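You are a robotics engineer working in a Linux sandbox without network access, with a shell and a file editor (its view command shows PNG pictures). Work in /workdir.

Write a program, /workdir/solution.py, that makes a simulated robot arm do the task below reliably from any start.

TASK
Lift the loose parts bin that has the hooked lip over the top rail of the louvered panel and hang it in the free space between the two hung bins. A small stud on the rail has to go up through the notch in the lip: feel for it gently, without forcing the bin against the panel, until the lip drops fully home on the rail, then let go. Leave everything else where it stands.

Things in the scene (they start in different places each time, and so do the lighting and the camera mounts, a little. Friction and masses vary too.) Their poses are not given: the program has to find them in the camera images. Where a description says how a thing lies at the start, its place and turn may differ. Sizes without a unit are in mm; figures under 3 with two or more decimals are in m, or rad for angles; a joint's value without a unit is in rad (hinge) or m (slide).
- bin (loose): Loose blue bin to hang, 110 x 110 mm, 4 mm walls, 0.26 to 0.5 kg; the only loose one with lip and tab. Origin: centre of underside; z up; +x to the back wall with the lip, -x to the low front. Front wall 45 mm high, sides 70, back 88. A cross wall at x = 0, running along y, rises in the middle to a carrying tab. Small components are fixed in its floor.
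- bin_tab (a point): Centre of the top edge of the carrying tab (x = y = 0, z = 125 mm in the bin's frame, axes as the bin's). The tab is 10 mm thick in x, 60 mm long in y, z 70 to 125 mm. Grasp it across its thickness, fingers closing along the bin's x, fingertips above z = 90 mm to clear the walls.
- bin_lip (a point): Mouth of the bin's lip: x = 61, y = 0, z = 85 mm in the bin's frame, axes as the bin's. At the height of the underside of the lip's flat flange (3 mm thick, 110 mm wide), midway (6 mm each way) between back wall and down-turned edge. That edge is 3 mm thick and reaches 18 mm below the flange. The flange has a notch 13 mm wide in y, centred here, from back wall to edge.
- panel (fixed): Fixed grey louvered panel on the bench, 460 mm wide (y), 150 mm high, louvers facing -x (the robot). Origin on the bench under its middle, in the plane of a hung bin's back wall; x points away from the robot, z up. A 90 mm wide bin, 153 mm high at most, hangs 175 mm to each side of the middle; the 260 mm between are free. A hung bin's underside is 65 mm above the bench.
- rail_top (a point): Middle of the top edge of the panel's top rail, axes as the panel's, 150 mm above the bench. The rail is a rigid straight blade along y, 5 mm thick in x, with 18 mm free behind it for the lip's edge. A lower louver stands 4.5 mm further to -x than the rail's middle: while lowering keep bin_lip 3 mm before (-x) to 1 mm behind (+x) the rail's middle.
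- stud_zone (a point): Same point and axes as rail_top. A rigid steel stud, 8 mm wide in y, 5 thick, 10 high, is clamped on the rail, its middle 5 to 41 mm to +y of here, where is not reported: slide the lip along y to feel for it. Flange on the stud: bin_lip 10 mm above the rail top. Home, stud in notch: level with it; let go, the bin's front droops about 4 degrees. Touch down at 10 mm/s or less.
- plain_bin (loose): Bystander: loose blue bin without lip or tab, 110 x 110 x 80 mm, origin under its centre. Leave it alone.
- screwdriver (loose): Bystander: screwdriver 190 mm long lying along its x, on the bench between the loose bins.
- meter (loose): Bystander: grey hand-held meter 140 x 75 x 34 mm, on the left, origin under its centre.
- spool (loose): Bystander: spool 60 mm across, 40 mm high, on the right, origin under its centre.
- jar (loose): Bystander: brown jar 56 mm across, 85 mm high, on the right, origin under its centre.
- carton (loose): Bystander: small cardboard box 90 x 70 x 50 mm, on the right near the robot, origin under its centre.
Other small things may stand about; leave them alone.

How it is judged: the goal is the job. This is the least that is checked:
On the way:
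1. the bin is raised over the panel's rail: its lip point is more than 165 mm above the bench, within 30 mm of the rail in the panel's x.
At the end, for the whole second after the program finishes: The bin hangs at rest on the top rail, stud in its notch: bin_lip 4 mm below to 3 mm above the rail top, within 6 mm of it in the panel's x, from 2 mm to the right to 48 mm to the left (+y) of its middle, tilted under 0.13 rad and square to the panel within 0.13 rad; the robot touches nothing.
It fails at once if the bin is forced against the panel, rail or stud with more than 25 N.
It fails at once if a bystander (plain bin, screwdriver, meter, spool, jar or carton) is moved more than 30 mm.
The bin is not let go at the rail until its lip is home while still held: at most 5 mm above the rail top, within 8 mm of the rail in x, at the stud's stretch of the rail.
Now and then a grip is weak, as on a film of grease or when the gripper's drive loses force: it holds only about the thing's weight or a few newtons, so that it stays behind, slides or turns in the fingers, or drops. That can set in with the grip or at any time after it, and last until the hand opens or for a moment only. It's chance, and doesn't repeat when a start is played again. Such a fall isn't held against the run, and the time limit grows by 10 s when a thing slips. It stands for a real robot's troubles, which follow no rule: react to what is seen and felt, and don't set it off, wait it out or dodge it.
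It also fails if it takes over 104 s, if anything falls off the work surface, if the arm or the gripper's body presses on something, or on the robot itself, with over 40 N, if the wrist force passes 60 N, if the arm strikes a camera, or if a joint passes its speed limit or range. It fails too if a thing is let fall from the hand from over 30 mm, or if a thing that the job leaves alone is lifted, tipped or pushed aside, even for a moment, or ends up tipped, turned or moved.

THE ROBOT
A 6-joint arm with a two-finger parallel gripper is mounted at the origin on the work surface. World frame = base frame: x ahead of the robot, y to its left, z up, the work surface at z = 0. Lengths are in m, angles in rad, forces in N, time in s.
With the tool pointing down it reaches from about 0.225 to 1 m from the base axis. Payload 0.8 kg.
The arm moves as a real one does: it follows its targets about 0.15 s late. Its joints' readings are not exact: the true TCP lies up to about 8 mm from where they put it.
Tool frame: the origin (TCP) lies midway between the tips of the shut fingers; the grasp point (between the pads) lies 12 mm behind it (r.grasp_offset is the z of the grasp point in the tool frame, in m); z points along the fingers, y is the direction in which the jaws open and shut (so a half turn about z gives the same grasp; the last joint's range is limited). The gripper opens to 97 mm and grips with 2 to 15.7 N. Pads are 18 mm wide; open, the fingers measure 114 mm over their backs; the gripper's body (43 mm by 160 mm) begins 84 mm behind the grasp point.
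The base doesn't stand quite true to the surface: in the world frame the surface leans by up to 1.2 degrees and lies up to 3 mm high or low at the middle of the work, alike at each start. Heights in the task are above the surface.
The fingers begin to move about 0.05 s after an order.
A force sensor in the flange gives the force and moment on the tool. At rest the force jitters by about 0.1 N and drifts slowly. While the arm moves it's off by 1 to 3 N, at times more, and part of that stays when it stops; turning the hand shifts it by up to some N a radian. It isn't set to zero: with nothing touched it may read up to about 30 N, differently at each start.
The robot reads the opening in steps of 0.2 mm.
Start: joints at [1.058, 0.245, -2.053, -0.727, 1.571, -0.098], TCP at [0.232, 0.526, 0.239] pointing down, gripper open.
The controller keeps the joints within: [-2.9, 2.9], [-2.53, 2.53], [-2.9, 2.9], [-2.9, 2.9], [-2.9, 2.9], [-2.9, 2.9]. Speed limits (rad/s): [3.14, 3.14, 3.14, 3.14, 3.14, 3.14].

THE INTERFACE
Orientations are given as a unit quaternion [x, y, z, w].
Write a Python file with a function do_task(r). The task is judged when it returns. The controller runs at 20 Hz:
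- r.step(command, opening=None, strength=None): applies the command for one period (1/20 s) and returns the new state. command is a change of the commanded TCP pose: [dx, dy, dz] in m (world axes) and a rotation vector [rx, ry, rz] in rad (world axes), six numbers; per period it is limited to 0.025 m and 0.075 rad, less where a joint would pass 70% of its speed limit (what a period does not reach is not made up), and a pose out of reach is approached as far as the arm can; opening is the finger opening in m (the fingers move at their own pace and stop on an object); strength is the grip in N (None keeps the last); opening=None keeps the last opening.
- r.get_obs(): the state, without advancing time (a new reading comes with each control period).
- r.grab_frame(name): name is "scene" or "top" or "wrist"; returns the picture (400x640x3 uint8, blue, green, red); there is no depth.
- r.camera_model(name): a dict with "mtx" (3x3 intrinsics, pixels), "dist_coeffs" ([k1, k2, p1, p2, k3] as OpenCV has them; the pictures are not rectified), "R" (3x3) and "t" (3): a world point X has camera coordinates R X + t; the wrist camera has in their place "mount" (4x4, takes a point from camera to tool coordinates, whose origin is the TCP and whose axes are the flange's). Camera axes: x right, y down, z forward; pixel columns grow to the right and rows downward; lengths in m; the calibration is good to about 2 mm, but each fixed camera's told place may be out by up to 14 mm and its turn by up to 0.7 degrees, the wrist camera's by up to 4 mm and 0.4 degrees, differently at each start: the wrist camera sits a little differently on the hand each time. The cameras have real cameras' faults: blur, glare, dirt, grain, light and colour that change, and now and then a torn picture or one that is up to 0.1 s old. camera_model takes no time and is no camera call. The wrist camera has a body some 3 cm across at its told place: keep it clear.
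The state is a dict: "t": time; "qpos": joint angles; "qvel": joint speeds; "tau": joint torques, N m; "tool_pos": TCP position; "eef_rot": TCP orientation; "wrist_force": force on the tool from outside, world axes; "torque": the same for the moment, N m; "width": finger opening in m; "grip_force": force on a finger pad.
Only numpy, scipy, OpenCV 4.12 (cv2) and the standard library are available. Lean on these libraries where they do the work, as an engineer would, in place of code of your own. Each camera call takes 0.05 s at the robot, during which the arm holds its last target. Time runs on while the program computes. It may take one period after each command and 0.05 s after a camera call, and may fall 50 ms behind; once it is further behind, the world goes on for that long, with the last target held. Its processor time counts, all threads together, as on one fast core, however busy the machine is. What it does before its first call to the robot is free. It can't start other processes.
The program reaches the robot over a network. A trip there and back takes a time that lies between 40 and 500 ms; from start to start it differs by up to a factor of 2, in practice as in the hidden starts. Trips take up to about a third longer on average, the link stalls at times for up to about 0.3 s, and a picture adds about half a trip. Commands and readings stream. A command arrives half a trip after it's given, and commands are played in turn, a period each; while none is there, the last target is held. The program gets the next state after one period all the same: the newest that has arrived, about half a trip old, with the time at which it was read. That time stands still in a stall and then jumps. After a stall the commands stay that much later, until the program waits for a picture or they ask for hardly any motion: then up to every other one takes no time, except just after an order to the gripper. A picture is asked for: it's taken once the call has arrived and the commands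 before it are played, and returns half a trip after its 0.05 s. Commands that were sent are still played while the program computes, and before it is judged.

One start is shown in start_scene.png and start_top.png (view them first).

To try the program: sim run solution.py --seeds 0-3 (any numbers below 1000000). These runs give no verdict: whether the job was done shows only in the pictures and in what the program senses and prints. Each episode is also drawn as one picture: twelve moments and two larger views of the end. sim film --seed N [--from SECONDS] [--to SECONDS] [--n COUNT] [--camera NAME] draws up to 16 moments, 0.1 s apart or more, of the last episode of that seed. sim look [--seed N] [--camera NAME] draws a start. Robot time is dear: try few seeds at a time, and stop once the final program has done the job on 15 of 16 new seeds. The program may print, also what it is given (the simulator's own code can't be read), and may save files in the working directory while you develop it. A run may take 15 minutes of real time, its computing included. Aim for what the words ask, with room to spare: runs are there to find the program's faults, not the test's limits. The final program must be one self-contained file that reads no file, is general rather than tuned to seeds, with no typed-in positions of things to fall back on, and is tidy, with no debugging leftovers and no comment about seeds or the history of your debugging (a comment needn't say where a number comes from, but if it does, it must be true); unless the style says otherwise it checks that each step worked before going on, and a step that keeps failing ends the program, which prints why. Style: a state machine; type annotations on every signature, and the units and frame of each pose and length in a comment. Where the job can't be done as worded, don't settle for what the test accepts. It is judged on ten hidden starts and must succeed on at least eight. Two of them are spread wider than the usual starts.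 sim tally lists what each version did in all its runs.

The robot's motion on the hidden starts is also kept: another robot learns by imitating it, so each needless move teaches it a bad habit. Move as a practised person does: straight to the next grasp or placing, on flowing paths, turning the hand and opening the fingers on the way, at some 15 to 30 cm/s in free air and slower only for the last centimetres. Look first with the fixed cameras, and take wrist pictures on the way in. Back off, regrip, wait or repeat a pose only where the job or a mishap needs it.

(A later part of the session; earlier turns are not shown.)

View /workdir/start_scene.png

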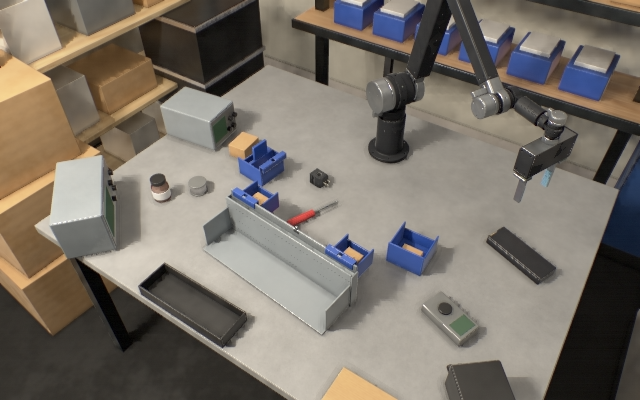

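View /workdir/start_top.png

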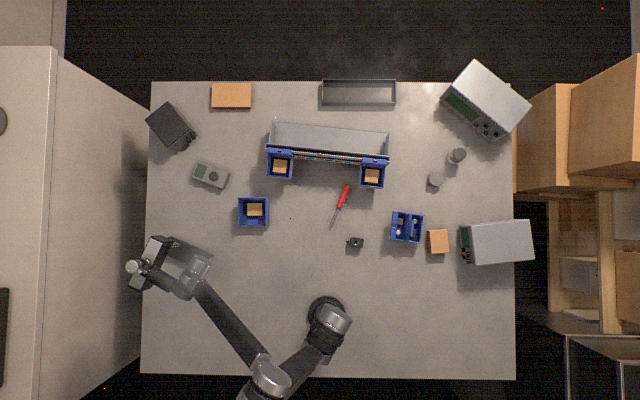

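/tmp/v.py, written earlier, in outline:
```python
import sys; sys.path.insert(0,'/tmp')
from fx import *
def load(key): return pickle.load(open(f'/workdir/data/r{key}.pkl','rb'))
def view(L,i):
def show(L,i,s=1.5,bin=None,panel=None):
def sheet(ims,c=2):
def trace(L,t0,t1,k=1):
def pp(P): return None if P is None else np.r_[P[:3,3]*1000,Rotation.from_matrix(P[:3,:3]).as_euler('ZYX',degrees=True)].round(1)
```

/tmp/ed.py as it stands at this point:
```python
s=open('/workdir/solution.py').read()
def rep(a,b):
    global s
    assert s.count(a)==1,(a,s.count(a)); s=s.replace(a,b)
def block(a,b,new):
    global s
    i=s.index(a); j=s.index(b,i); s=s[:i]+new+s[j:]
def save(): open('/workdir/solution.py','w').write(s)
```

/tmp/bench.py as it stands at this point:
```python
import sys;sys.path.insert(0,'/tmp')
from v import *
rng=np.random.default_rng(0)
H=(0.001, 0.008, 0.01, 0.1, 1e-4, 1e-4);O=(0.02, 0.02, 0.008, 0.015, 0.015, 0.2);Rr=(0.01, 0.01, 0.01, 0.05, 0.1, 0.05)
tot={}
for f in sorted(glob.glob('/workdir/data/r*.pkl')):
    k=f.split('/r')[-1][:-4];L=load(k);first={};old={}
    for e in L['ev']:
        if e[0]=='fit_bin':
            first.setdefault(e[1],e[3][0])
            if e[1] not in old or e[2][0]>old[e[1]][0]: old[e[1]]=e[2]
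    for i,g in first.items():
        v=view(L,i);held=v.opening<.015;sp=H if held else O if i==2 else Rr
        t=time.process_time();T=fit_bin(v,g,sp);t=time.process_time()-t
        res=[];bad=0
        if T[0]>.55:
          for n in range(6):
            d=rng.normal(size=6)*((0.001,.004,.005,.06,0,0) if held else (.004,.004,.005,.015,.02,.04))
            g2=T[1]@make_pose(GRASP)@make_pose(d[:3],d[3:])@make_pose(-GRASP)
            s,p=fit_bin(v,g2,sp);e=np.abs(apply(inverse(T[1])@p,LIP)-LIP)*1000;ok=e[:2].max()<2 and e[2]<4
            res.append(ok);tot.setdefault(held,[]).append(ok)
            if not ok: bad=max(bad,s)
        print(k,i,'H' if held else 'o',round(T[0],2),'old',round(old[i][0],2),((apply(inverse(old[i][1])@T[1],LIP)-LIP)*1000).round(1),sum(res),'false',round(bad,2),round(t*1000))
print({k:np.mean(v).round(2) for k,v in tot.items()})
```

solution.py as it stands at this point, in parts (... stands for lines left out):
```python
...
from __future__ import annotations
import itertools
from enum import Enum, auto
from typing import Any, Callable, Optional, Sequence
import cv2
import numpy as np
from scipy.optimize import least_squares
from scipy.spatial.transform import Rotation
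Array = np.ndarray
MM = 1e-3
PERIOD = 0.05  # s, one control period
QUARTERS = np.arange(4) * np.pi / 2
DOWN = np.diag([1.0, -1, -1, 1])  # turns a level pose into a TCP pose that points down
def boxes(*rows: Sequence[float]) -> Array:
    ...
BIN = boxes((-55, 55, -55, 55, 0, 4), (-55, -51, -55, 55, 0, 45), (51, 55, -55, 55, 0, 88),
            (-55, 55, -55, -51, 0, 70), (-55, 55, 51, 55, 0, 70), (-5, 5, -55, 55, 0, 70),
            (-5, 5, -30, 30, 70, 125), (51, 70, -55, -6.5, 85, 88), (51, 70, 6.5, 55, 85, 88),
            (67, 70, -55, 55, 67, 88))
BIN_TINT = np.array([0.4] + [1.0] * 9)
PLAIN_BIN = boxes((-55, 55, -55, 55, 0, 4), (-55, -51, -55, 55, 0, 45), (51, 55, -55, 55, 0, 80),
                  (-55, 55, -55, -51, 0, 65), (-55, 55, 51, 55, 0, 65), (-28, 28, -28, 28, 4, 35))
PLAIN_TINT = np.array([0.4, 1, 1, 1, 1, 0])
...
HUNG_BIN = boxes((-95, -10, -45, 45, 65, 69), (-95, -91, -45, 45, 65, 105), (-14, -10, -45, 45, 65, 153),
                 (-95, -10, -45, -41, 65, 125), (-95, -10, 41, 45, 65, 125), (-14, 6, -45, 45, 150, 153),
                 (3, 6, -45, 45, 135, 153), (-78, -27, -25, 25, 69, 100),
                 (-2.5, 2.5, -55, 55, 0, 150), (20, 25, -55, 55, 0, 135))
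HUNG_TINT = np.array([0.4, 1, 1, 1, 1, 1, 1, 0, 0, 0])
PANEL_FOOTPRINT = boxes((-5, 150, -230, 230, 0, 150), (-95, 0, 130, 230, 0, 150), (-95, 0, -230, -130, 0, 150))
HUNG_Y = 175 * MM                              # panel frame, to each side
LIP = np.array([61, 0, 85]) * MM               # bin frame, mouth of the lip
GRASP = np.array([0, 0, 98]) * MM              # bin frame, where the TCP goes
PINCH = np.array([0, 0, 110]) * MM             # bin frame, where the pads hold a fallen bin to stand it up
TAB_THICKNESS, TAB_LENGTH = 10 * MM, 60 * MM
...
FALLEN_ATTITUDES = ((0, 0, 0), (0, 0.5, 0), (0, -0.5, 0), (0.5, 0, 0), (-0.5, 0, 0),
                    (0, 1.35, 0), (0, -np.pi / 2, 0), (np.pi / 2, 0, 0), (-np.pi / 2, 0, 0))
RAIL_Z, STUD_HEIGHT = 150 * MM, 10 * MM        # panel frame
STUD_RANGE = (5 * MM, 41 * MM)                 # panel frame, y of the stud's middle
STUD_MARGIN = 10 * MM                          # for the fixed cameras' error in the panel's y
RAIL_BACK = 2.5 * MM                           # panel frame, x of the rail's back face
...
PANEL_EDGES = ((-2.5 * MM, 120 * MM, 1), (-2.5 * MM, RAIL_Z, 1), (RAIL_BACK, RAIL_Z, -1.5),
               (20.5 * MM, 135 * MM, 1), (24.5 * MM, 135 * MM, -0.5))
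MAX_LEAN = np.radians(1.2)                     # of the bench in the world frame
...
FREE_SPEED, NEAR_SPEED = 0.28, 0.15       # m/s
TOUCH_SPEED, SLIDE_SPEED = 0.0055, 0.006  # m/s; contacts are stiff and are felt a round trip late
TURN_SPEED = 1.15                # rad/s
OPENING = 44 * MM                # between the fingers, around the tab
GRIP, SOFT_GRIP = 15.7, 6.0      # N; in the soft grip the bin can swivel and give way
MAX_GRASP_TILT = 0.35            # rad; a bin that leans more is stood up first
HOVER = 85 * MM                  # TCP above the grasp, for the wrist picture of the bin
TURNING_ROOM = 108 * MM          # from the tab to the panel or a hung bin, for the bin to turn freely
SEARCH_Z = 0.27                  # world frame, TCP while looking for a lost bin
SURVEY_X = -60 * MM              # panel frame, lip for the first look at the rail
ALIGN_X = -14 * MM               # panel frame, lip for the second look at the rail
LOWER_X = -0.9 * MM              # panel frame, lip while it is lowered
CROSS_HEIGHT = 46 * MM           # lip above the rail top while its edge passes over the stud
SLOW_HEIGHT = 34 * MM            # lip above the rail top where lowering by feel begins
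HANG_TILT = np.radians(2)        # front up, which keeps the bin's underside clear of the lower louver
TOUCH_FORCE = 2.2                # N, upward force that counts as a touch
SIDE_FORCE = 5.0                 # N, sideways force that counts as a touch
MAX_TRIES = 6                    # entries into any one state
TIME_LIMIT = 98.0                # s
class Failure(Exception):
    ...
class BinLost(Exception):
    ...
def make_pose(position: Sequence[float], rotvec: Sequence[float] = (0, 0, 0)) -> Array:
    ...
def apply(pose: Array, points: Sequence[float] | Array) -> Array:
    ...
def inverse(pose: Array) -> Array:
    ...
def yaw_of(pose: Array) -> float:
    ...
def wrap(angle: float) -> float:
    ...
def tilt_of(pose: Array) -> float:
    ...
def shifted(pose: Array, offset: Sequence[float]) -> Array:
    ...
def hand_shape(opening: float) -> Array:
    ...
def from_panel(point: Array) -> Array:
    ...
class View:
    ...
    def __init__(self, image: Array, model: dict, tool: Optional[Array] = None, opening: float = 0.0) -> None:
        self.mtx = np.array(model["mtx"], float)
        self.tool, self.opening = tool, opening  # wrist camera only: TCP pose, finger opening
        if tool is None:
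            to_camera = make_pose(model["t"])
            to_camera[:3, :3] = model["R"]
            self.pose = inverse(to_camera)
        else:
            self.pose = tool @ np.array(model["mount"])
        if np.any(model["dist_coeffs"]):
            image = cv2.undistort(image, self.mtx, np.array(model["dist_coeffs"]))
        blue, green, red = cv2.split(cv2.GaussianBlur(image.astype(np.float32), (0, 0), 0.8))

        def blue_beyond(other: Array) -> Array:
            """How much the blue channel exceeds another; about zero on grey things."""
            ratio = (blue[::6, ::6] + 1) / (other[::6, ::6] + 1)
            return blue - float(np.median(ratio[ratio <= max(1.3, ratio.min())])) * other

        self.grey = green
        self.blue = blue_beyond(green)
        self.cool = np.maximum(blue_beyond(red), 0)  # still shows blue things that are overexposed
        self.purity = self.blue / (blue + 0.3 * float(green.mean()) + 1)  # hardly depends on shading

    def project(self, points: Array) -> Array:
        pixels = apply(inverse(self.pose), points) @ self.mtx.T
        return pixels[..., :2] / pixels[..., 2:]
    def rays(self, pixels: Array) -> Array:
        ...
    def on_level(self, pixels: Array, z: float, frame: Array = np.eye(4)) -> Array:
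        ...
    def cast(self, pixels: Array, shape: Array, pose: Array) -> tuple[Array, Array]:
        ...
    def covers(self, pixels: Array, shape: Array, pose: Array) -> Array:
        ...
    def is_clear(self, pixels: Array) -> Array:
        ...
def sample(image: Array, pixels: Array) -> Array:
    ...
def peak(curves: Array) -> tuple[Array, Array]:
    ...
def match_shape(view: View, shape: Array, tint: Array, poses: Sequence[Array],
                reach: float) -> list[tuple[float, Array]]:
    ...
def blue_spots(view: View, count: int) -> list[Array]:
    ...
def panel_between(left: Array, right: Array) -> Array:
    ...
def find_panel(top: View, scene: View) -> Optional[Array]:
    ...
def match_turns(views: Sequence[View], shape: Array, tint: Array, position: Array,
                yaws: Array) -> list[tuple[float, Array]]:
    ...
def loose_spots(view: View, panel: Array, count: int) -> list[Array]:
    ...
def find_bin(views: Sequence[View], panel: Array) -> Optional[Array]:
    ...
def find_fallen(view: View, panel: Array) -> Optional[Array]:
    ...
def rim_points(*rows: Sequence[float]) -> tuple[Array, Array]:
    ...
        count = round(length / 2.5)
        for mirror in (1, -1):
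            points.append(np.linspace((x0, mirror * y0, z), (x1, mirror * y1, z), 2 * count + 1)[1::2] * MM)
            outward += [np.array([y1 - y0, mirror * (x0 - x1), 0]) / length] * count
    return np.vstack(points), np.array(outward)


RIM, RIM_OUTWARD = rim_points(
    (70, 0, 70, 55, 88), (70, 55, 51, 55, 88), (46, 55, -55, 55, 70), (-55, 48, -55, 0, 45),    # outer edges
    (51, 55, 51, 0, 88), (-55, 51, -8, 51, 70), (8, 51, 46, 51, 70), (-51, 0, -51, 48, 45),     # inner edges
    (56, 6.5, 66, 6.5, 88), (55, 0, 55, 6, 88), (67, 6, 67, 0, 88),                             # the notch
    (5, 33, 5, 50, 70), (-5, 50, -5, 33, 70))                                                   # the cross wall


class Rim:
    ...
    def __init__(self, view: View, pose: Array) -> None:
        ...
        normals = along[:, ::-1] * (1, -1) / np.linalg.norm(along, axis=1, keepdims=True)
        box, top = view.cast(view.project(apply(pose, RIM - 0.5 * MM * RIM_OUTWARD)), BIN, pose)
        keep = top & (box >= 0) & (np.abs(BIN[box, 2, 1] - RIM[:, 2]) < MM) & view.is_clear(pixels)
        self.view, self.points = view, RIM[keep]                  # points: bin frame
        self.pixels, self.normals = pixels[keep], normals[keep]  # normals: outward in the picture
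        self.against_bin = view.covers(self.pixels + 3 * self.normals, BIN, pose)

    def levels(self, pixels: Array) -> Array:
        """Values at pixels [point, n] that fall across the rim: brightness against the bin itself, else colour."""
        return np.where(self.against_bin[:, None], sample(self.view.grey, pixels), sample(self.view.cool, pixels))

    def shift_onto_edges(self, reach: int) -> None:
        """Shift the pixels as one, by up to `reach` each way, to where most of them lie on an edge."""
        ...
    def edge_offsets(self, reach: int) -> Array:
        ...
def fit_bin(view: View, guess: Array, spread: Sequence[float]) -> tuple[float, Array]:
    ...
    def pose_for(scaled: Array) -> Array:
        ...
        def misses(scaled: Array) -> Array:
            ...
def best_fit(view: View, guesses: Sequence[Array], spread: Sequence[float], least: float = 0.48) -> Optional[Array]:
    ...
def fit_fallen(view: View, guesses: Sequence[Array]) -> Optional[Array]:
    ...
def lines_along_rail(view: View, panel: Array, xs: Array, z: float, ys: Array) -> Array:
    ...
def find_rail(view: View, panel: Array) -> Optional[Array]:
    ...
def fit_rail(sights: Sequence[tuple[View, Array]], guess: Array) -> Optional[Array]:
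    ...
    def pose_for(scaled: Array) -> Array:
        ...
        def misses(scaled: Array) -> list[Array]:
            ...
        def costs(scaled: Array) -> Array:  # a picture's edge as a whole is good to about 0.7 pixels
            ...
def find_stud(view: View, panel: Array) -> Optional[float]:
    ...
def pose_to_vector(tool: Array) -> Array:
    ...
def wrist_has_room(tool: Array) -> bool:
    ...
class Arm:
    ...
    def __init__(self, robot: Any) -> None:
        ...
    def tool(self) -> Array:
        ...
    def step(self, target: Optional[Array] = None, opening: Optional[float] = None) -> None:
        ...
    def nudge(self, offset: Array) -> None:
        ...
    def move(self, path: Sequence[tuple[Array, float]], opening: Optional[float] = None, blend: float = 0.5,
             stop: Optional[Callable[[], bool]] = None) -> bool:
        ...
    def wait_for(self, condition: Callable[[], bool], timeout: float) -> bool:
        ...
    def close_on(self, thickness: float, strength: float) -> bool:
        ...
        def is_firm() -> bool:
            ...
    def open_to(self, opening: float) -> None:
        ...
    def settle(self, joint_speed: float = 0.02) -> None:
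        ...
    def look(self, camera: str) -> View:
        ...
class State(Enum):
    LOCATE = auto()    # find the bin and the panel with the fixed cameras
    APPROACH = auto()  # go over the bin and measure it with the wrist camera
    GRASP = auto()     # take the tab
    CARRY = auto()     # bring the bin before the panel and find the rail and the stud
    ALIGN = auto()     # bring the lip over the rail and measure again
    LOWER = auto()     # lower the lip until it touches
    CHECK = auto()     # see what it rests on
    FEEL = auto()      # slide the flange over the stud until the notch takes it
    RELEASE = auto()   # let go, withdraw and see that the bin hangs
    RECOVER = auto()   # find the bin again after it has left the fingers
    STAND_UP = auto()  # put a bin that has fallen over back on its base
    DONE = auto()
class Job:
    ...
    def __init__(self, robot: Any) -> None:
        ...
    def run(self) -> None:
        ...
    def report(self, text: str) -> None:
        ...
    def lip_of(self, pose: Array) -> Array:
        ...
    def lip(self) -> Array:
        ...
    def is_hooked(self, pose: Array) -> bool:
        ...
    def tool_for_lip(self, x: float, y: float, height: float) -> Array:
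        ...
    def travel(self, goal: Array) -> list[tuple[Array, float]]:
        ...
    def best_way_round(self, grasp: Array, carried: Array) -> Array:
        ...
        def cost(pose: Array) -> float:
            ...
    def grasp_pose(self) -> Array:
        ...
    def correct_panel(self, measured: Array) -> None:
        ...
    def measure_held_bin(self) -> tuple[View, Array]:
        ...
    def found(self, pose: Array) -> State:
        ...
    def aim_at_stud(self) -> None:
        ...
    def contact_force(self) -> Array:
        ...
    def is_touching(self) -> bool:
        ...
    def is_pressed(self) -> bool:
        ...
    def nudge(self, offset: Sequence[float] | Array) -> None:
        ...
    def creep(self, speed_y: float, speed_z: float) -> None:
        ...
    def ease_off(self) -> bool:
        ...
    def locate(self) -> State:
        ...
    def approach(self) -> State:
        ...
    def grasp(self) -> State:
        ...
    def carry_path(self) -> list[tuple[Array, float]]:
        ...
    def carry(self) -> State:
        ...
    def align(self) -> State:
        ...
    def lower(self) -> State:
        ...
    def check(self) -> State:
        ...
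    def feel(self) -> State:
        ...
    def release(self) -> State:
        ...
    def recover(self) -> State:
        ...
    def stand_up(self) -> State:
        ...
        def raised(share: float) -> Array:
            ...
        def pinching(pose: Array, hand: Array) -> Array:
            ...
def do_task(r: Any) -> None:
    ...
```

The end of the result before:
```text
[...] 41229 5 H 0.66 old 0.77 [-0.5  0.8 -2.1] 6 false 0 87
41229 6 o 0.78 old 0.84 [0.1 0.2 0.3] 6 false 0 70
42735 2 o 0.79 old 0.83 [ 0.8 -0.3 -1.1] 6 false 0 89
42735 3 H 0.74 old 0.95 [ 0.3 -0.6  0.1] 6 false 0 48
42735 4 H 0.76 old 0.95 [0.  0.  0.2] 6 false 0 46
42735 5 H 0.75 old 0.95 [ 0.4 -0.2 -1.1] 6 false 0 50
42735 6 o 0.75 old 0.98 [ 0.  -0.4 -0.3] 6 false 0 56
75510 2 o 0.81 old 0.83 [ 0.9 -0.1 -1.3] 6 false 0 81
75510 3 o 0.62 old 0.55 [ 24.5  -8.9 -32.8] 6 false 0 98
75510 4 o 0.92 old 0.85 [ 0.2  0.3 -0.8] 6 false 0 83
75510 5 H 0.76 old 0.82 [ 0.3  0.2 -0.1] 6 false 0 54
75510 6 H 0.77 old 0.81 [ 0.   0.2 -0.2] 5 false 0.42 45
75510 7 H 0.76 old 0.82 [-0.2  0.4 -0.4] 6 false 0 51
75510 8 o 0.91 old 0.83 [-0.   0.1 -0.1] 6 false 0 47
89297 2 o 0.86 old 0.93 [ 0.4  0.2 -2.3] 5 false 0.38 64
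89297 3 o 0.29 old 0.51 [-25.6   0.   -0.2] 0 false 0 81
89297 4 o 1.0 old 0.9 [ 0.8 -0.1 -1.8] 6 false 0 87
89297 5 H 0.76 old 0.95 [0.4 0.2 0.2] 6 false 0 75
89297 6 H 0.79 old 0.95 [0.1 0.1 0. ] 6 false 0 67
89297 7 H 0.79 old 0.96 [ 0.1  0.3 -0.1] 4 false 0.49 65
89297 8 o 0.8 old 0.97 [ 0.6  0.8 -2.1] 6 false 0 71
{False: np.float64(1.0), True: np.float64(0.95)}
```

```bash
cd /workdir && cat > /tmp/s.py <<'EOF'
import sys;sys.path.insert(0,'/tmp')
from v import *
H=(0.001, 0.008, 0.01, 0.1, 1e-4, 1e-4);O=(0.02, 0.02, 0.008, 0.015, 0.015, 0.2)
ims=[]
for a in sys.argv[1:]:
    k,i=map(int,a.split(':'));L=load(k);v=view(L,i);g=[e[3][0] for e in L['ev'] if e[0]=='fit_bin' and e[1]==i][0]
    s,p=fit_bin(v,g,H if v.opening<.015 else O);r=Rim(v,p);o=np.abs(r.edge_offsets(4))<1.5
    im=L['frames'][i][1];im=np.uint8(255*np.clip(im/np.percentile(im,99.5),0,1)**.7);im=cv2.resize(im,None,fx=2,fy=2,interpolation=cv2.INTER_CUBIC)
    for q,ok,ab in zip(r.pixels,o,r.against_bin): cv2.circle(im,tuple(np.int32(((q+.5)*2-.5)*16)),22,((0,255,255) if ab else (0,255,0)) if ok else (0,0,255),-1,cv2.LINE_AA,4)
    ims.append(im[200:760,240:1060])
sheet(ims)
EOF
python3 /tmp/s.py 200219:3 120257:4 134328:3 134328:4 349523:3 114351:3
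```

View /tmp/a.png

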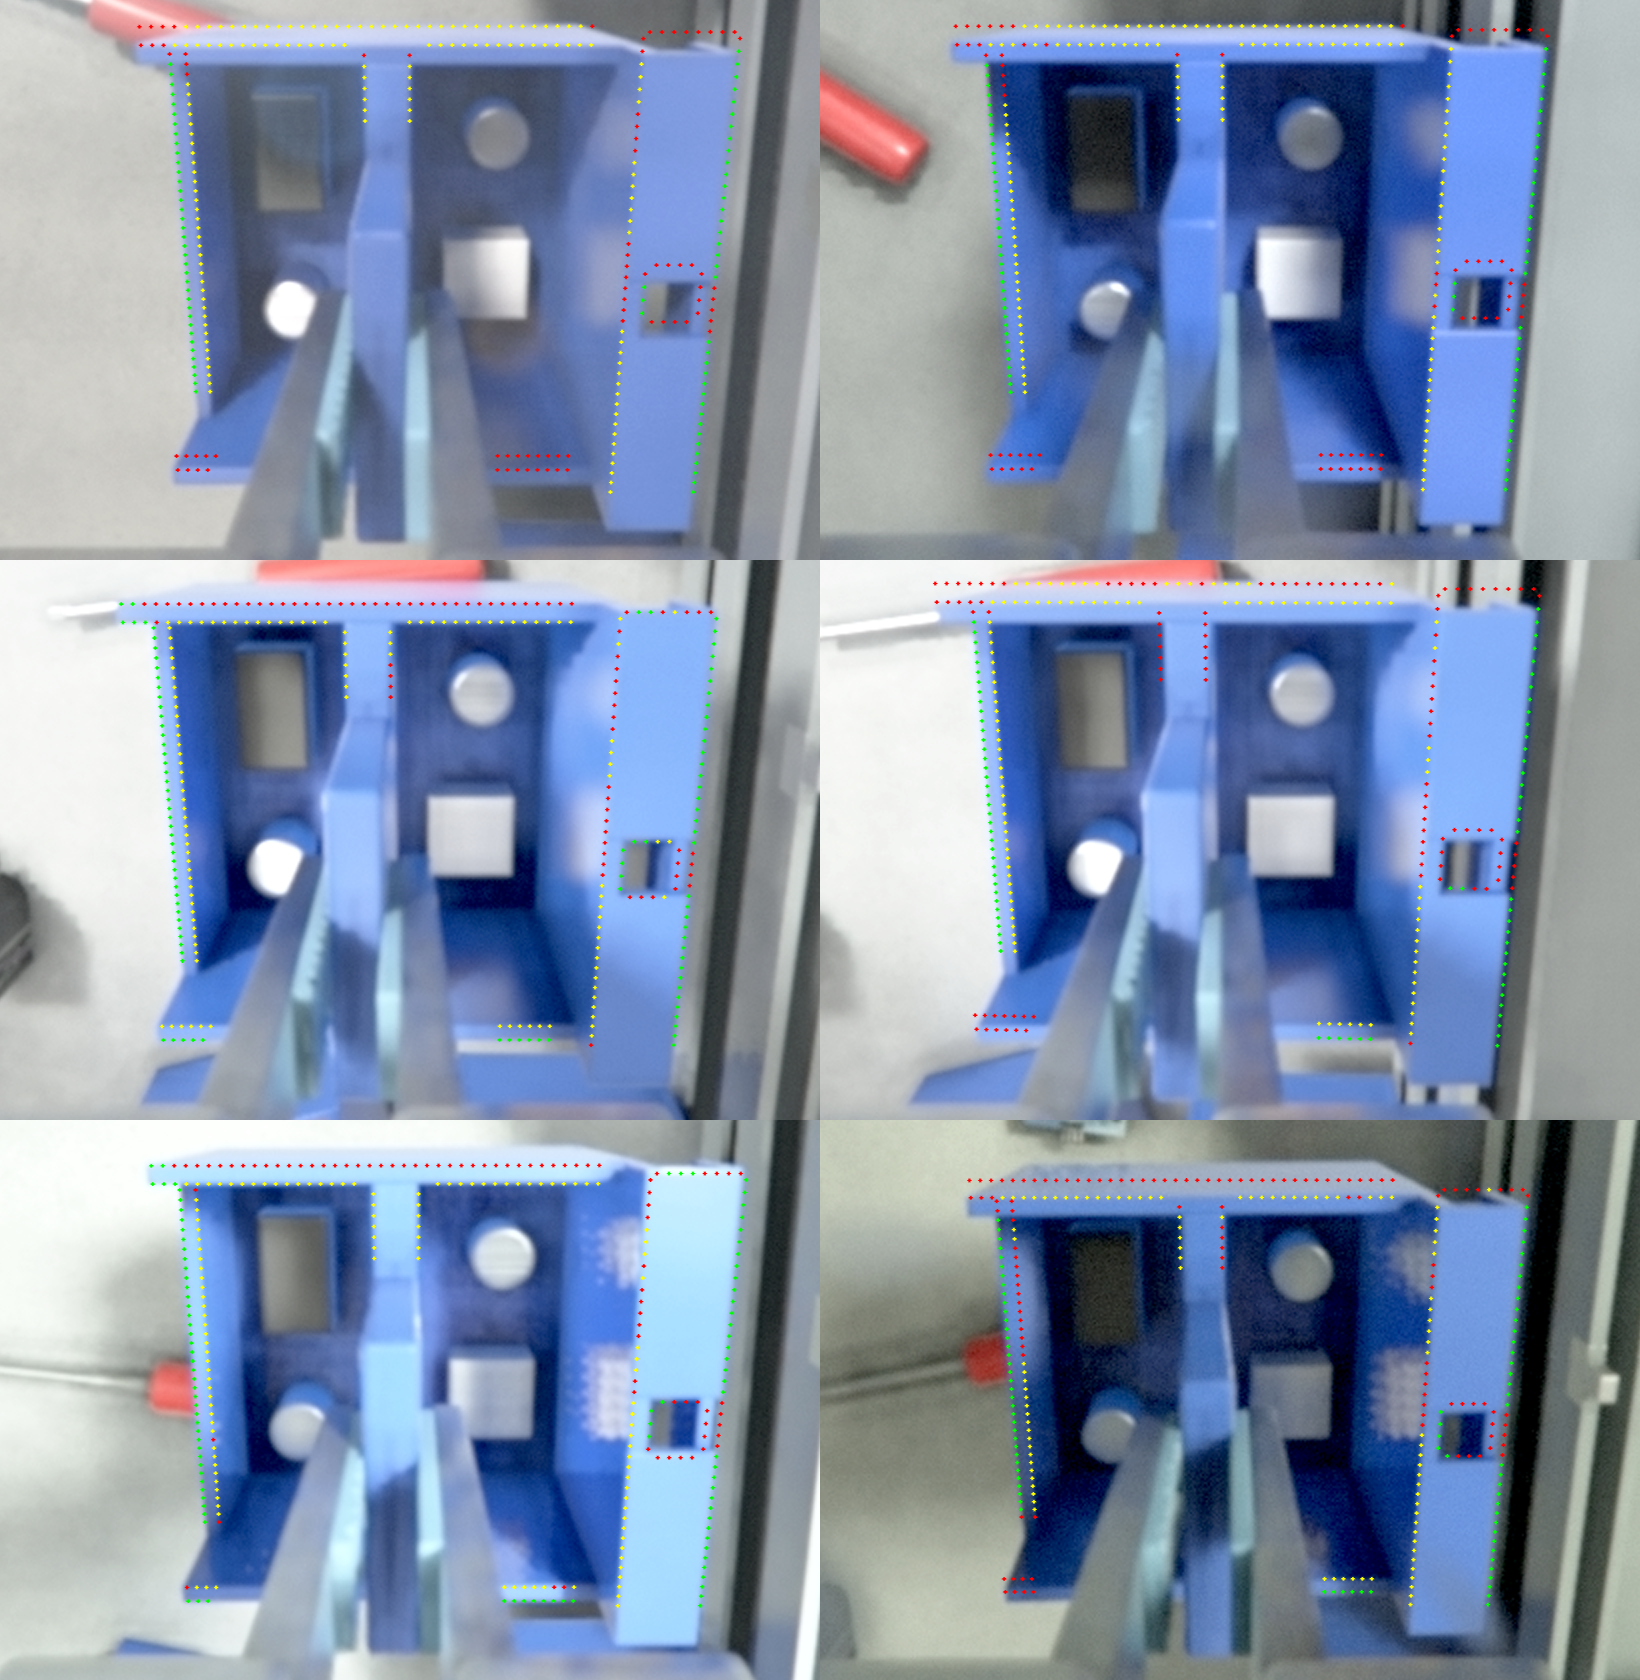

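```bash
cd /workdir && cat > /tmp/e2.py <<'EOF'
import sys;sys.path.insert(0,'/tmp')
from ed import *
block('RIM, RIM_OUTWARD =','    def levels(','''# Outer edges count only where they outline the bin: a wall that shows may look just like the rim.
OUTER_EDGES = ((70, 0, 70, 55, 88), (70, 55, 51, 55, 88), (46, 55, -55, 55, 70), (-55, 48, -55, 0, 45),
               (50, 55, -55, 55, 0), (-55, 55, -55, 0, 0))
INNER_EDGES = ((51, 55, 51, 0, 88), (-55, 51, -8, 51, 70), (8, 51, 46, 51, 70), (-51, 0, -51, 48, 45),
               (56, 6.5, 66, 6.5, 88), (55, 0, 55, 6, 88), (5, 33, 5, 50, 70), (-5, 50, -5, 33, 70))
RIM, RIM_OUTWARD = rim_points(*OUTER_EDGES, *INNER_EDGES)
IS_OUTER = np.arange(len(RIM)) < len(rim_points(*OUTER_EDGES)[0])


class Rim:
    """The points of the bin's edges that show in a wrist picture, if the bin has a given pose."""

    def __init__(self, view: View, pose: Array) -> None:
        pixels = view.project(apply(pose, RIM))
        along = view.project(apply(pose, RIM + MM * np.cross(RIM_OUTWARD, (0, 0, 1)))) - pixels
        normals = along[:, ::-1] * (1, -1) / np.linalg.norm(along, axis=1, keepdims=True)
        box, top = view.cast(view.project(apply(pose, RIM - 0.5 * MM * RIM_OUTWARD)), BIN, pose)
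        top_shows = top & (box >= 0) & (np.abs(BIN[box, 2, 1] - RIM[:, 2]) < MM)
        against_bin = view.covers(pixels + normals, BIN, pose)
        keep = np.where(IS_OUTER, ~against_bin, top_shows) & view.is_clear(pixels)
        self.view, self.points, self.against_bin = view, RIM[keep], against_bin[keep]  # points: bin frame
        self.pixels, self.normals = pixels[keep], normals[keep]  # normals: outward, in the picture

''')
rep("sample(self.view.grey, pixels), sample(self.view.cool","sample(self.view.light, pixels), sample(self.view.cool")
rep("        self.grey = green\n","        self.grey = green\n        self.light = eval(__import__('os').environ.get('LI','blue'))\n")
rep("np.maximum(blue_beyond(red), 0)","eval(__import__('os').environ.get('CO','np.maximum(blue_beyond(red), 0)'))")
save()
EOF
python3 /tmp/e2.py
for li in blue "(blue+green)/2" ; do for co in "np.maximum(blue_beyond(red),0)" "self.blue"; do (LI=$li CO=$co OMP_NUM_THREADS=1 python3 /tmp/bench.py > "/tmp/b_${li:0:2}_${co:0:2}.txt") & done; done; wait; cd /tmp; paste <(cut -d' ' -f1-3 b_bl_np.txt) <(for f in b_bl_np.txt; do cut -d' ' -f4,7- $f; done) <(cut -d' ' -f4,7- b_bl_se.txt) <(cut -d' ' -f4,7- 'b_(b_np.txt') <(cut -d' ' -f4,7- 'b_(b_se.txt') | sed -E 's/false ([0-9.]+) [0-9]+/f\1/g'; tail -qn1 b_*.txt
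```

```text
114351 2 o	0.89 [  3.9  -8.2 -23. ] 6 f0	0.9 [  4.   -8.  -22.2] 6 f0	0.88 [  3.9  -8.1 -23. ] 6 f0	0.88 [  4.   -7.9 -22.2] 6 f0
114351 3 H	0.58 [1.  1.  1.9] 6 f0	0.55 [0.9 1.  1.6] 0 f0	0.8 [ 0.4 -0.6  0.7] 6 f0	0.81 [ 0.4 -0.5  0.9] 6 f0
114351 4 H	0.81 [ 0.  -0.1  0.4] 6 f0	0.8 [-0.  -0.1  0.5] 6 f0	0.79 [-0.  -0.1  0.5] 6 f0	0.77 [-0.  -0.   0.6] 6 f0
114351 5 H	0.9 [ 0.1 -0.5 -0.4] 6 f0	0.89 [-0.  -0.4 -0.3] 6 f0	0.87 [ 0.  -0.4 -0.3] 6 f0	0.89 [-0.  -0.4 -0.2] 6 f0
114351 6 o	0.38 [10.6 -0.6 -9.7] 0 f0	0.41 [ 11.   -0.9 -11.5] 0 f0	0.44 [ 6.3 -0.3  3.8] 0 f0	0.33 [ 8.1 -3.1 -4.6] 0 f0
114351 7 o	0.49 [-1.6 -0.  -9.9] 0 f0	0.49 [-1.8  0.1 -9.2] 0 f0	0.48 [-2.2  0.4 -7.6] 0 f0	0.49 [-1.9  0.3 -8.8] 0 f0
114351 8 o	0.46 [-3.4  1.8 -5.4] 0 f0	0.49 [-3.6  2.  -5.1] 0 f0	0.47 [-3.1  1.3 -8. ] 0 f0	0.48 [-3.5  1.5 -7.1] 0 f0
114351 9 o	0.46 [ -2.    0.6 -12.4] 0 f0	0.47 [-5.1  5.8 12.2] 0 f0	0.45 [ -1.8   0.6 -12.9] 0 f0	0.46 [-4.6  5.   7.4] 0 f0
114351 10 o	0.46 [-4.   4.3  3.5] 0 f0	0.47 [ -2.1   1.7 -10.9] 0 f0	0.45 [-3.7  4.2  3. ] 0 f0	0.47 [-4.   4.3  2.1] 0 f0
114351 11 o	0.45 [-2.8  2.1 -4.7] 0 f0	0.46 [-6.5  7.  20.2] 0 f0	0.45 [-3.7  3.5  2.4] 0 f0	0.48 [-3.8  3.1  1. ] 0 f0
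114351 12 o	0.42 [ -2.    0.9 -11.8] 0 f0	0.46 [-3.4  3.3 -1.1] 0 f0	0.45 [ -1.7   0.5 -15.5] 0 f0	0.47 [ -1.7   0.9 -13.7] 0 f0
120257 2 o	0.97 [ 0.7  0.3 -4.6] 6 f0	0.98 [ 0.6  0.3 -4.2] 6 f0	0.99 [ 0.6  0.3 -4.5] 6 f0	0.98 [ 0.6  0.3 -4.2] 6 f0
120257 3 H	0.79 [0.6 0.3 0.1] 6 f0	0.9 [ 0.4 -0.3 -0. ] 6 f0	0.78 [0.6 0.3 0.2] 6 f0	0.91 [ 0.4 -0.3 -0. ] 6 f0
120257 4 H	0.81 [0.1 0.4 0.4] 6 f0	0.92 [ 0.  -0.3  0.1] 6 f0	0.81 [0.1 0.4 0.5] 6 f0	0.92 [ 0.  -0.3  0.1] 6 f0
120257 5 H	0.73 [-0.   0.3 -0.3] 6 f0	0.9 [-0.1 -0.3 -0.4] 6 f0	0.72 [-0.   0.3 -0.1] 6 f0	0.9 [-0.1 -0.3 -0.4] 5 f0.44
120257 6 o	0.92 [ 0.3 -0.5 -4.1] 6 f0	0.89 [ 0.2 -0.3 -1.6] 6 f0	0.92 [ 0.4 -0.4 -4.4] 6 f0	0.88 [ 0.2 -0.3 -1.6] 6 f0
134328 2 o	0.87 [ 0.5 -0.5 -5.4] 6 f0	0.87 [ 0.4 -0.4 -4.7] 6 f0	0.87 [ 0.5 -0.5 -5.4] 6 f0	0.86 [ 0.4 -0.4 -4.7] 6 f0
134328 3 H	0.6 [ 1.4  0.1 -6.4] 6 f0	0.84 [ 1.8 -0.6 -5.5] 6 f0	0.63 [ 1.4  0.1 -5.9] 6 f0	0.86 [ 1.8 -0.6 -5.5] 6 f0
134328 4 H	0.66 [-1.9  0.4  5.7] 6 f0	0.61 [-1.8  1.2  5.3] 6 f0	0.68 [-1.9  0.5  5.7] 6 f0	0.62 [-1.8  1.2  5.6] 6 f0
134328 5 H	0.81 [ 0.5 -0.4 -1.6] 6 f0	0.56 [-0.   0.3 -2.9] 6 f0	0.82 [ 0.5 -0.4 -1.6] 6 f0	0.56 [-0.   0.4 -2.1] 6 f0
134328 6 o	0.71 [ 1.7 -1.1 -9.4] 6 f0	0.74 [ 1.4 -0.9 -8.6] 6 f0	0.7 [ 1.3 -0.9 -7.2] 6 f0	0.74 [ 1.3 -0.8 -8.3] 6 f0
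140946 2 o	0.77 [ 0.6  1.  -7. ] 6 f0	0.77 [ 0.6  1.  -6.4] 6 f0	0.76 [ 0.5  1.  -6.8] 6 f0	0.77 [ 0.4  0.9 -6.1] 6 f0
140946 3 H	0.6 [ 0.3  0.9 -1.9] 6 f0	0.63 [ 0.3  0.9 -1.6] 6 f0	0.63 [ 0.2  0.8 -1.4] 6 f0	0.69 [ 0.2  0.8 -1.1] 6 f0
140946 4 H	0.59 [ 0.3  0.5 -0.8] 6 f0	0.62 [ 0.3  0.6 -0.9] 6 f0	0.63 [0.3 0.4 0. ] 6 f0	0.61 [ 0.3  0.5 -0.2] 6 f0
140946 5 H	0.64 [-0.2  0.2 -2. ] 6 f0	0.65 [-0.2  0.2 -2. ] 6 f0	0.63 [-0.3  0.1 -1.7] 6 f0	0.65 [-0.3  0.1 -1.7] 6 f0
140946 6 o	0.79 [ 0.4  0.8 -5.3] 6 f0	0.78 [ 0.4  0.7 -4.6] 6 f0	0.82 [ 0.6  0.9 -5.6] 6 f0	0.81 [ 0.6  0.8 -4.8] 6 f0
160067 2 o	0.8 [ 1.4 -0.9 -6.3] 6 f0	0.8 [ 1.4 -0.8 -5.9] 6 f0	0.81 [ 1.4 -0.9 -6.1] 6 f0	0.8 [ 1.3 -0.8 -5.6] 6 f0
160067 3 H	0.74 [-0.   0.5 -1.2] 6 f0	0.74 [-0.   0.5 -1. ] 6 f0	0.73 [-0.   0.5 -1.1] 6 f0	0.71 [-0.   0.5 -1. ] 6 f0
160067 4 H	0.73 [-0.4  0.9 -1. ] 6 f0	0.75 [-0.5  0.9 -0.9] 6 f0	0.73 [-0.5  0.9 -1. ] 6 f0	0.74 [-0.5  0.9 -0.9] 6 f0
160067 5 H	0.69 [-0.6  0.5 -1.6] 6 f0	0.72 [-0.5  0.5 -1.6] 6 f0	0.69 [-0.6  0.5 -1.5] 6 f0	0.71 [-0.6  0.5 -1.6] 6 f0
160067 6 o	0.82 [-0.2  0.6 -4.8] 6 f0	0.84 [-0.1  0.7 -4.3] 6 f0	0.82 [-0.2  0.6 -4.8] 6 f0	0.84 [-0.2  0.7 -4.3] 6 f0
185532 2 o	0.93 [ 0.1  0.7 -2.9] 6 f0	0.94 [ 0.1  0.6 -2.5] 6 f0	0.93 [ 0.1  0.6 -2.8] 6 f0	0.94 [ 0.1  0.6 -2.4] 6 f0
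185532 3 H	0.76 [ 0.3 -0.2 -1.2] 6 f0	0.76 [ 0.2 -0.2 -0.9] 6 f0	0.73 [ 0.3 -0.2 -0.9] 6 f0	0.73 [ 0.2 -0.2 -0.4] 6 f0
185532 4 H	0.74 [ 0.1 -0.4 -1. ] 6 f0	0.75 [ 0.1 -0.3 -0.7] 6 f0	0.72 [ 0.1 -0.4 -1.2] 6 f0	0.73 [ 0.  -0.3 -0.9] 6 f0
185532 5 H	0.75 [ 0.4 -0.2 -2.8] 6 f0	0.75 [ 0.4 -0.2 -2.5] 6 f0	0.74 [ 0.4 -0.2 -2.8] 6 f0	0.73 [ 0.3 -0.2 -2.4] 6 f0
185532 6 o	0.93 [ 0.3  0.2 -2.9] 6 f0	0.92 [ 0.2  0.2 -2.8] 6 f0	0.92 [ 0.4  0.2 -3.1] 6 f0	0.92 [ 0.3  0.2 -2.8] 6 f0
197195 2 o	0.96 [ 0.6  0.2 -2.4] 6 f0	0.96 [ 0.6  0.2 -2. ] 6 f0	0.95 [ 0.6  0.2 -2.3] 6 f0	0.96 [ 0.6  0.2 -1.9] 6 f0
197195 3 H	0.75 [-0.2 -0.2 -1.5] 6 f0	0.75 [-0.2 -0.2 -1.3] 6 f0	0.74 [-0.2 -0.2 -1.3] 6 f0	0.76 [-0.2 -0.2 -1.3] 6 f0
197195 4 H	0.76 [-0.3  0.  -0.9] 6 f0	0.76 [-0.3  0.  -0.7] 6 f0	0.75 [-0.4  0.1 -1. ] 6 f0	0.76 [-0.3  0.1 -0.7] 6 f0
197195 5 H	0.71 [ 0.5 -0.  -3.6] 6 f0	0.72 [ 0.4 -0.  -3.5] 6 f0	0.7 [ 0.4  0.  -3.6] 6 f0	0.71 [ 0.4 -0.  -3.4] 6 f0
197195 6 o	0.79 [ 0.9 -0.7 -5.9] 6 f0	0.79 [ 0.7 -0.7 -4.7] 6 f0	0.8 [ 1.  -0.7 -6. ] 6 f0	0.78 [ 0.7 -0.7 -4.6] 6 f0
200219 2 o	0.93 [ 0.8 -0.9 -1.1] 0 f0.78	0.93 [ 0.8 -0.8 -0.8] 3 f0.78	0.93 [ 0.7 -0.8 -0.9] 1 f0.77	0.93 [ 0.7 -0.8 -0.7] 2 f0.77
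200219 3 H	0.73 [0.5 0.8 0.4] 6 f0	0.96 [0.4 0.  0.2] 6 f0	0.71 [0.4 0.8 0.1] 6 f0	0.95 [0.4 0.  0.2] 6 f0
200219 4 H	0.72 [0.3 0.8 0.7] 6 f0	0.73 [0.2 0.7 0.6] 6 f0	0.71 [0.1 0.7 0.3] 6 f0	0.71 [0.2 0.8 0.9] 6 f0
200219 5 H	0.95 [ 0.3 -0.1 -0.8] 6 f0	0.91 [ 0.3 -0.1 -0.7] 6 f0	0.93 [ 0.3 -0.1 -0.8] 6 f0	0.93 [ 0.3 -0.1 -0.7] 6 f0
200219 6 o	0.83 [ 0.6 -0.4 -6.2] 6 f0	0.83 [ 0.5 -0.4 -5.9] 6 f0	0.82 [ 0.6 -0.4 -6.3] 6 f0	0.81 [ 0.6 -0.4 -6. ] 6 f0
20026 2 o	0.86 [ 1.2  0.3 -9.5] 6 f0	0.86 [ 1.2  0.3 -9.5] 6 f0	0.88 [ 1.2  0.2 -9.5] 6 f0	0.86 [ 1.2  0.2 -9.4] 6 f0
20026 3 H	0.71 [ 0.3 -0.  -1.1] 6 f0	0.69 [ 0.4  0.  -1. ] 6 f0	0.71 [ 0.3 -0.1 -1.1] 6 f0	0.69 [ 0.3  0.  -0.9] 6 f0
20026 4 H	0.74 [-0.6  0.4 -0.7] 6 f0	0.74 [-0.5  0.4 -0.6] 6 f0	0.74 [-0.6  0.4 -0.7] 6 f0	0.74 [-0.6  0.4 -0.5] 6 f0
20026 5 H	0.7 [ 0.1  0.1 -1.6] 6 f0	0.7 [ 0.1  0.2 -1.6] 6 f0	0.69 [ 0.   0.1 -1.5] 6 f0	0.7 [ 0.   0.2 -1.4] 6 f0
20026 6 o	0.87 [ 0.8  0.5 -4. ] 6 f0	0.87 [ 0.7  0.5 -3.6] 6 f0	0.86 [ 0.8  0.5 -4.1] 6 f0	0.87 [ 0.7  0.5 -3.7] 6 f0
272685 2 o	0.93 [-0.2 -0.3 -1.7] 6 f0	0.92 [-0.2 -0.2 -1.6] 6 f0	0.91 [-0.2 -0.3 -1.8] 6 f0	0.91 [-0.2 -0.2 -1.6] 6 f0
272685 3 H	0.73 [-0.1 -0.1 -1.1] 6 f0	0.73 [-0.1 -0.1 -1.1] 6 f0	0.72 [-0.1 -0.1 -1. ] 6 f0	0.72 [-0.1 -0.1 -1. ] 6 f0
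272685 4 H	0.73 [-0.3  0.3 -1. ] 6 f0	0.75 [-0.3  0.3 -1. ] 6 f0	0.71 [-0.3  0.3 -0.9] 6 f0	0.74 [-0.3  0.3 -1. ] 6 f0
272685 5 H	0.67 [-0.3  0.4 -0.3] 6 f0	0.66 [-0.3  0.4 -0.2] 6 f0	0.66 [-0.3  0.4 -0.2] 6 f0	0.67 [-0.3  0.4 -0.2] 6 f0
272685 6 o	0.81 [ 0.9 -0.5 -5.9] 6 f0	0.82 [ 0.8 -0.4 -5.4] 6 f0	0.81 [ 0.9 -0.5 -6. ] 6 f0	0.81 [ 0.8 -0.4 -5.6] 6 f0
307473 2 o	0.9 [-0.2 -0.9 -0.5] 6 f0	0.89 [-0.3 -0.9 -0.2] 6 f0	0.89 [-0.2 -0.9 -0.5] 6 f0	0.89 [-0.3 -0.9 -0.2] 6 f0
307473 3 H	0.74 [ 0.1  0.1 -1.3] 6 f0	0.74 [ 0.1  0.1 -1.2] 6 f0	0.73 [ 0.1  0.1 -1.3] 6 f0	0.72 [ 0.1  0.1 -1.1] 6 f0
307473 4 H	0.55 [ 3.9 -0.2 17.6] 0 f0	0.51 [ 4.9 -0.3 23.6] 0 f0	0.55 [ 7.6 -0.3 39.4] 0 f0	0.55 [ 7.5 -0.3 39.4] 5 f0.46
307473 6 o	0.96 [-0.2  0.1 -2.2] 6 f0	0.96 [-0.3  0.  -1.7] 6 f0	0.95 [-0.1  0.1 -2.3] 6 f0	0.96 [-0.2  0.1 -1.8] 6 f0
307473 7 H	0.72 [ 0.  -0.2 -1.5] 6 f0	0.72 [-0.  -0.2 -1.4] 6 f0	0.71 [ 0.  -0.3 -1.6] 6 f0	0.71 [-0.  -0.3 -1.5] 6 f0
307473 8 H	0.72 [-0.2  0.  -1.4] 6 f0	0.72 [-0.2  0.  -1.3] 6 f0	0.71 [-0.2 -0.  -1.6] 6 f0	0.72 [-0.2 -0.  -1.4] 6 f0
307473 9 H	0.7 [-0.2  0.2 -1.9] 6 f0	0.7 [-0.2  0.2 -1.7] 6 f0	0.68 [-0.3  0.1 -2. ] 6 f0	0.69 [-0.3  0.2 -1.8] 6 f0
307473 10 o	0.92 [ 0.5  0.5 -4. ] 6 f0	0.92 [ 0.5  0.4 -3.7] 6 f0	0.93 [ 0.5  0.4 -4.2] 6 f0	0.92 [ 0.5  0.3 -3.7] 6 f0
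349523 2 o	0.67 [  1.5  -2.  -15.5] 6 f0	0.68 [  1.5  -1.9 -15.2] 6 f0	0.68 [  1.6  -1.9 -15.3] 6 f0	0.68 [  1.6  -1.9 -15. ] 6 f0
349523 3 H	0.75 [ 0.6  2.7 -1.5] 6 f0	0.72 [ 0.4  2.7 -1.8] 6 f0	0.84 [ 0.5  2.8 -1.5] 6 f0	0.77 [ 0.6  2.8 -1. ] 5 f0.44
349523 4 H	0.86 [ 0.3  2.7 -1.6] 6 f0	0.82 [ 0.3  2.7 -1.3] 6 f0	0.85 [ 0.3  2.8 -1.3] 6 f0	0.84 [ 0.3  2.8 -1.1] 6 f0
349523 5 H	0.68 [ 0.1  3.2 -2.4] 6 f0	0.81 [ 0.3  2.6 -1.4] 6 f0	0.71 [-0.   3.4 -1.5] 6 f0	0.85 [ 0.3  2.8 -1.2] 6 f0
349523 6 H	0.69 [ 0.   3.3 -2.1] 6 f0	0.78 [ 0.1  2.6 -2. ] 6 f0	0.68 [-0.1  3.4 -1.6] 6 f0	0.83 [ 0.3  2.8 -1.2] 6 f0
349523 7 o	0.76 [-0.1 -1.2 -6.2] 6 f0	0.76 [-0.1 -1.2 -4. ] 6 f0	0.79 [ 0.  -1.1 -6. ] 6 f0	0.75 [ 0.  -1.1 -3.8] 6 f0
41229 2 o	0.85 [ 0.3  1.  -5.6] 6 f0	0.85 [ 0.1  1.  -4.6] 6 f0	0.85 [ 0.5  1.  -6. ] 6 f0	0.85 [ 0.3  1.  -5.2] 6 f0
41229 3 H	0.64 [ 0.3  0.1 -0.8] 6 f0	0.63 [ 0.3  0.1 -0.7] 6 f0	0.65 [ 0.3  0.1 -0.7] 6 f0	0.65 [ 0.2  0.1 -0.6] 6 f0
41229 4 H	0.61 [ 0.4 -0.4  0.2] 6 f0	0.6 [ 0.3 -0.4  0.1] 6 f0	0.62 [ 0.4 -0.5  0.2] 6 f0	0.62 [ 0.3 -0.4  0.2] 6 f0
41229 5 H	0.66 [-0.4  0.  -1.7] 6 f0	0.64 [-0.5 -0.  -1.8] 6 f0	0.66 [-0.4 -0.  -1.7] 6 f0	0.64 [-0.5 -0.1 -1.7] 6 f0
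41229 6 o	0.93 [ 0.3  0.2 -1.6] 6 f0	0.92 [ 0.5  0.5 -2.7] 6 f0	0.93 [ 0.3  0.2 -1.8] 6 f0	0.93 [ 0.6  0.5 -2.9] 6 f0
42735 2 o	0.91 [ 1.4 -0.3 -4.7] 6 f0	0.86 [ 1.1 -0.3 -2.4] 6 f0	0.89 [ 1.4 -0.3 -4.5] 6 f0	0.86 [ 1.1 -0.2 -2.2] 6 f0
42735 3 H	0.69 [0.4 0.3 0.7] 6 f0	0.66 [0.4 0.3 0.8] 6 f0	0.69 [ 0.1  0.2 -0.5] 6 f0	0.64 [ 0.1  0.2 -0.1] 6 f0
42735 4 H	0.7 [0.2 1.  1.1] 6 f0	0.7 [0.1 0.9 1.1] 6 f0	0.69 [0.1 1.  0.8] 6 f0	0.69 [0.1 0.9 0.9] 6 f0
42735 5 H	0.66 [ 0.6  0.8 -0.1] 6 f0	0.65 [ 0.5  0.7 -0.1] 6 f0	0.61 [ 0.5  0.7 -0.4] 6 f0	0.61 [ 0.4  0.7 -0.5] 6 f0
42735 6 o	0.79 [ 0.2 -0.  -4.6] 6 f0	0.78 [ 0.1  0.  -4.1] 6 f0	0.8 [ 0.3 -0.1 -5.8] 5 f0.78	0.79 [ 0.2  0.1 -4.1] 6 f0
75510 2 o	0.88 [ 1.7 -0.2 -6.5] 6 f0	0.89 [ 1.8 -0.2 -6.1] 6 f0	0.87 [ 1.6 -0.1 -6.1] 6 f0	0.88 [ 1.6 -0.  -5.7] 6 f0
75510 3 o	0.82 [ 25.3  -9.8 -33.1] 6 f0	0.85 [ 25.2  -9.6 -32.9] 6 f0	0.84 [ 25.1  -9.5 -32.9] 6 f0	0.87 [ 24.9  -9.4 -32.7] 6 f0
75510 4 o	0.91 [ 0.1  0.2 -0.6] 6 f0	0.91 [ 0.1  0.2 -0.2] 6 f0	0.92 [ 0.1  0.2 -0.7] 6 f0	0.92 [ 0.2  0.2 -0.3] 6 f0
75510 5 H	0.8 [ 0.4  0.1 -0.2] 6 f0	0.78 [0.4 0.1 0. ] 6 f0	0.78 [ 0.4  0.1 -0.1] 6 f0	0.77 [0.4 0.1 0. ] 5 f0.52
75510 6 H	0.79 [ 0.1  0.  -0.9] 5 f0.54	0.78 [ 0.   0.  -0.5] 6 f0	0.77 [ 0. -0. -1.] 5 f0.54	0.78 [-0.  -0.  -0.6] 6 f0
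75510 7 H	0.87 [-0.1  0.1 -0.6] 6 f0	0.87 [-0.2  0.1 -0.5] 6 f0	0.83 [-0.2  0.1 -0.6] 6 f0	0.85 [-0.2  0.1 -0.4] 6 f0
75510 8 o	0.95 [ 0.1  0.1 -0.8] 6 f0	0.94 [ 0.1 -0.  -0.4] 6 f0	0.93 [ 0.1  0.1 -0.9] 6 f0	0.92 [ 0.1 -0.  -0.6] 6 f0
89297 2 o	0.82 [ 0.4  0.4 -2.1] 2 f0.85	0.82 [ 0.4  0.4 -2.3] 0 f0.84	0.83 [ 0.4  0.3 -1.9] 2 f0.85	0.82 [ 0.4  0.3 -2.1] 1 f0.84
89297 3 o	0.46 [-25.9  -1.9  -4.4] 0 f0	0.29 [-1.3 -2.  -4. ] 0 f0	0.45 [-25.9  -2.   -4.9] 0 f0	0.44 [-25.9  -1.9  -4.8] 0 f0
89297 4 o	1.0 [ 1.  -0.1 -2.1] 6 f0	1.0 [ 0.9 -0.1 -2. ] 6 f0	1.0 [ 0.9 -0.1 -1.8] 6 f0	1.0 [ 0.9 -0.1 -1.7] 6 f0
89297 5 H	0.68 [ 0.5 -0.2  0.4] 6 f0	0.67 [ 0.4 -0.2  0.4] 6 f0	0.67 [ 0.5 -0.2  0.4] 6 f0	0.67 [ 0.4 -0.2  0.4] 6 f0
89297 6 H	0.7 [ 0.3 -0.4  0.6] 6 f0	0.68 [ 0.2 -0.4  0.6] 6 f0	0.7 [ 0.3 -0.4  0.6] 6 f0	0.68 [ 0.2 -0.4  0.7] 6 f0
89297 7 H	0.73 [ 0.1 -0.1 -0.3] 5 f0.59	0.71 [ 0.  -0.1 -0.1] 6 f0	0.73 [ 0.  -0.1 -0.3] 5 f0.59	0.71 [-0.  -0.1 -0.1] 5 f0.59
89297 8 o	0.93 [ 0.9  0.8 -4.2] 6 f0	0.93 [ 0.9  0.8 -4.2] 6 f0	0.93 [ 0.9  0.8 -4.3] 6 f0	0.94 [ 0.9  0.8 -4.2] 6 f0
{False: np.float64(0.95), True:	np.float64(0.99)}	np.float64(1.0)}	np.float64(0.99)}	np.float64(0.98)}
{False: np.float64(0.95), True: np.float64(0.99)}
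{False: np.float64(0.96), True: np.float64(0.98)}
{False: np.float64(0.95), True: np.float64(0.99)}
{False: np.float64(0.96), True: np.float64(1.0)}
```

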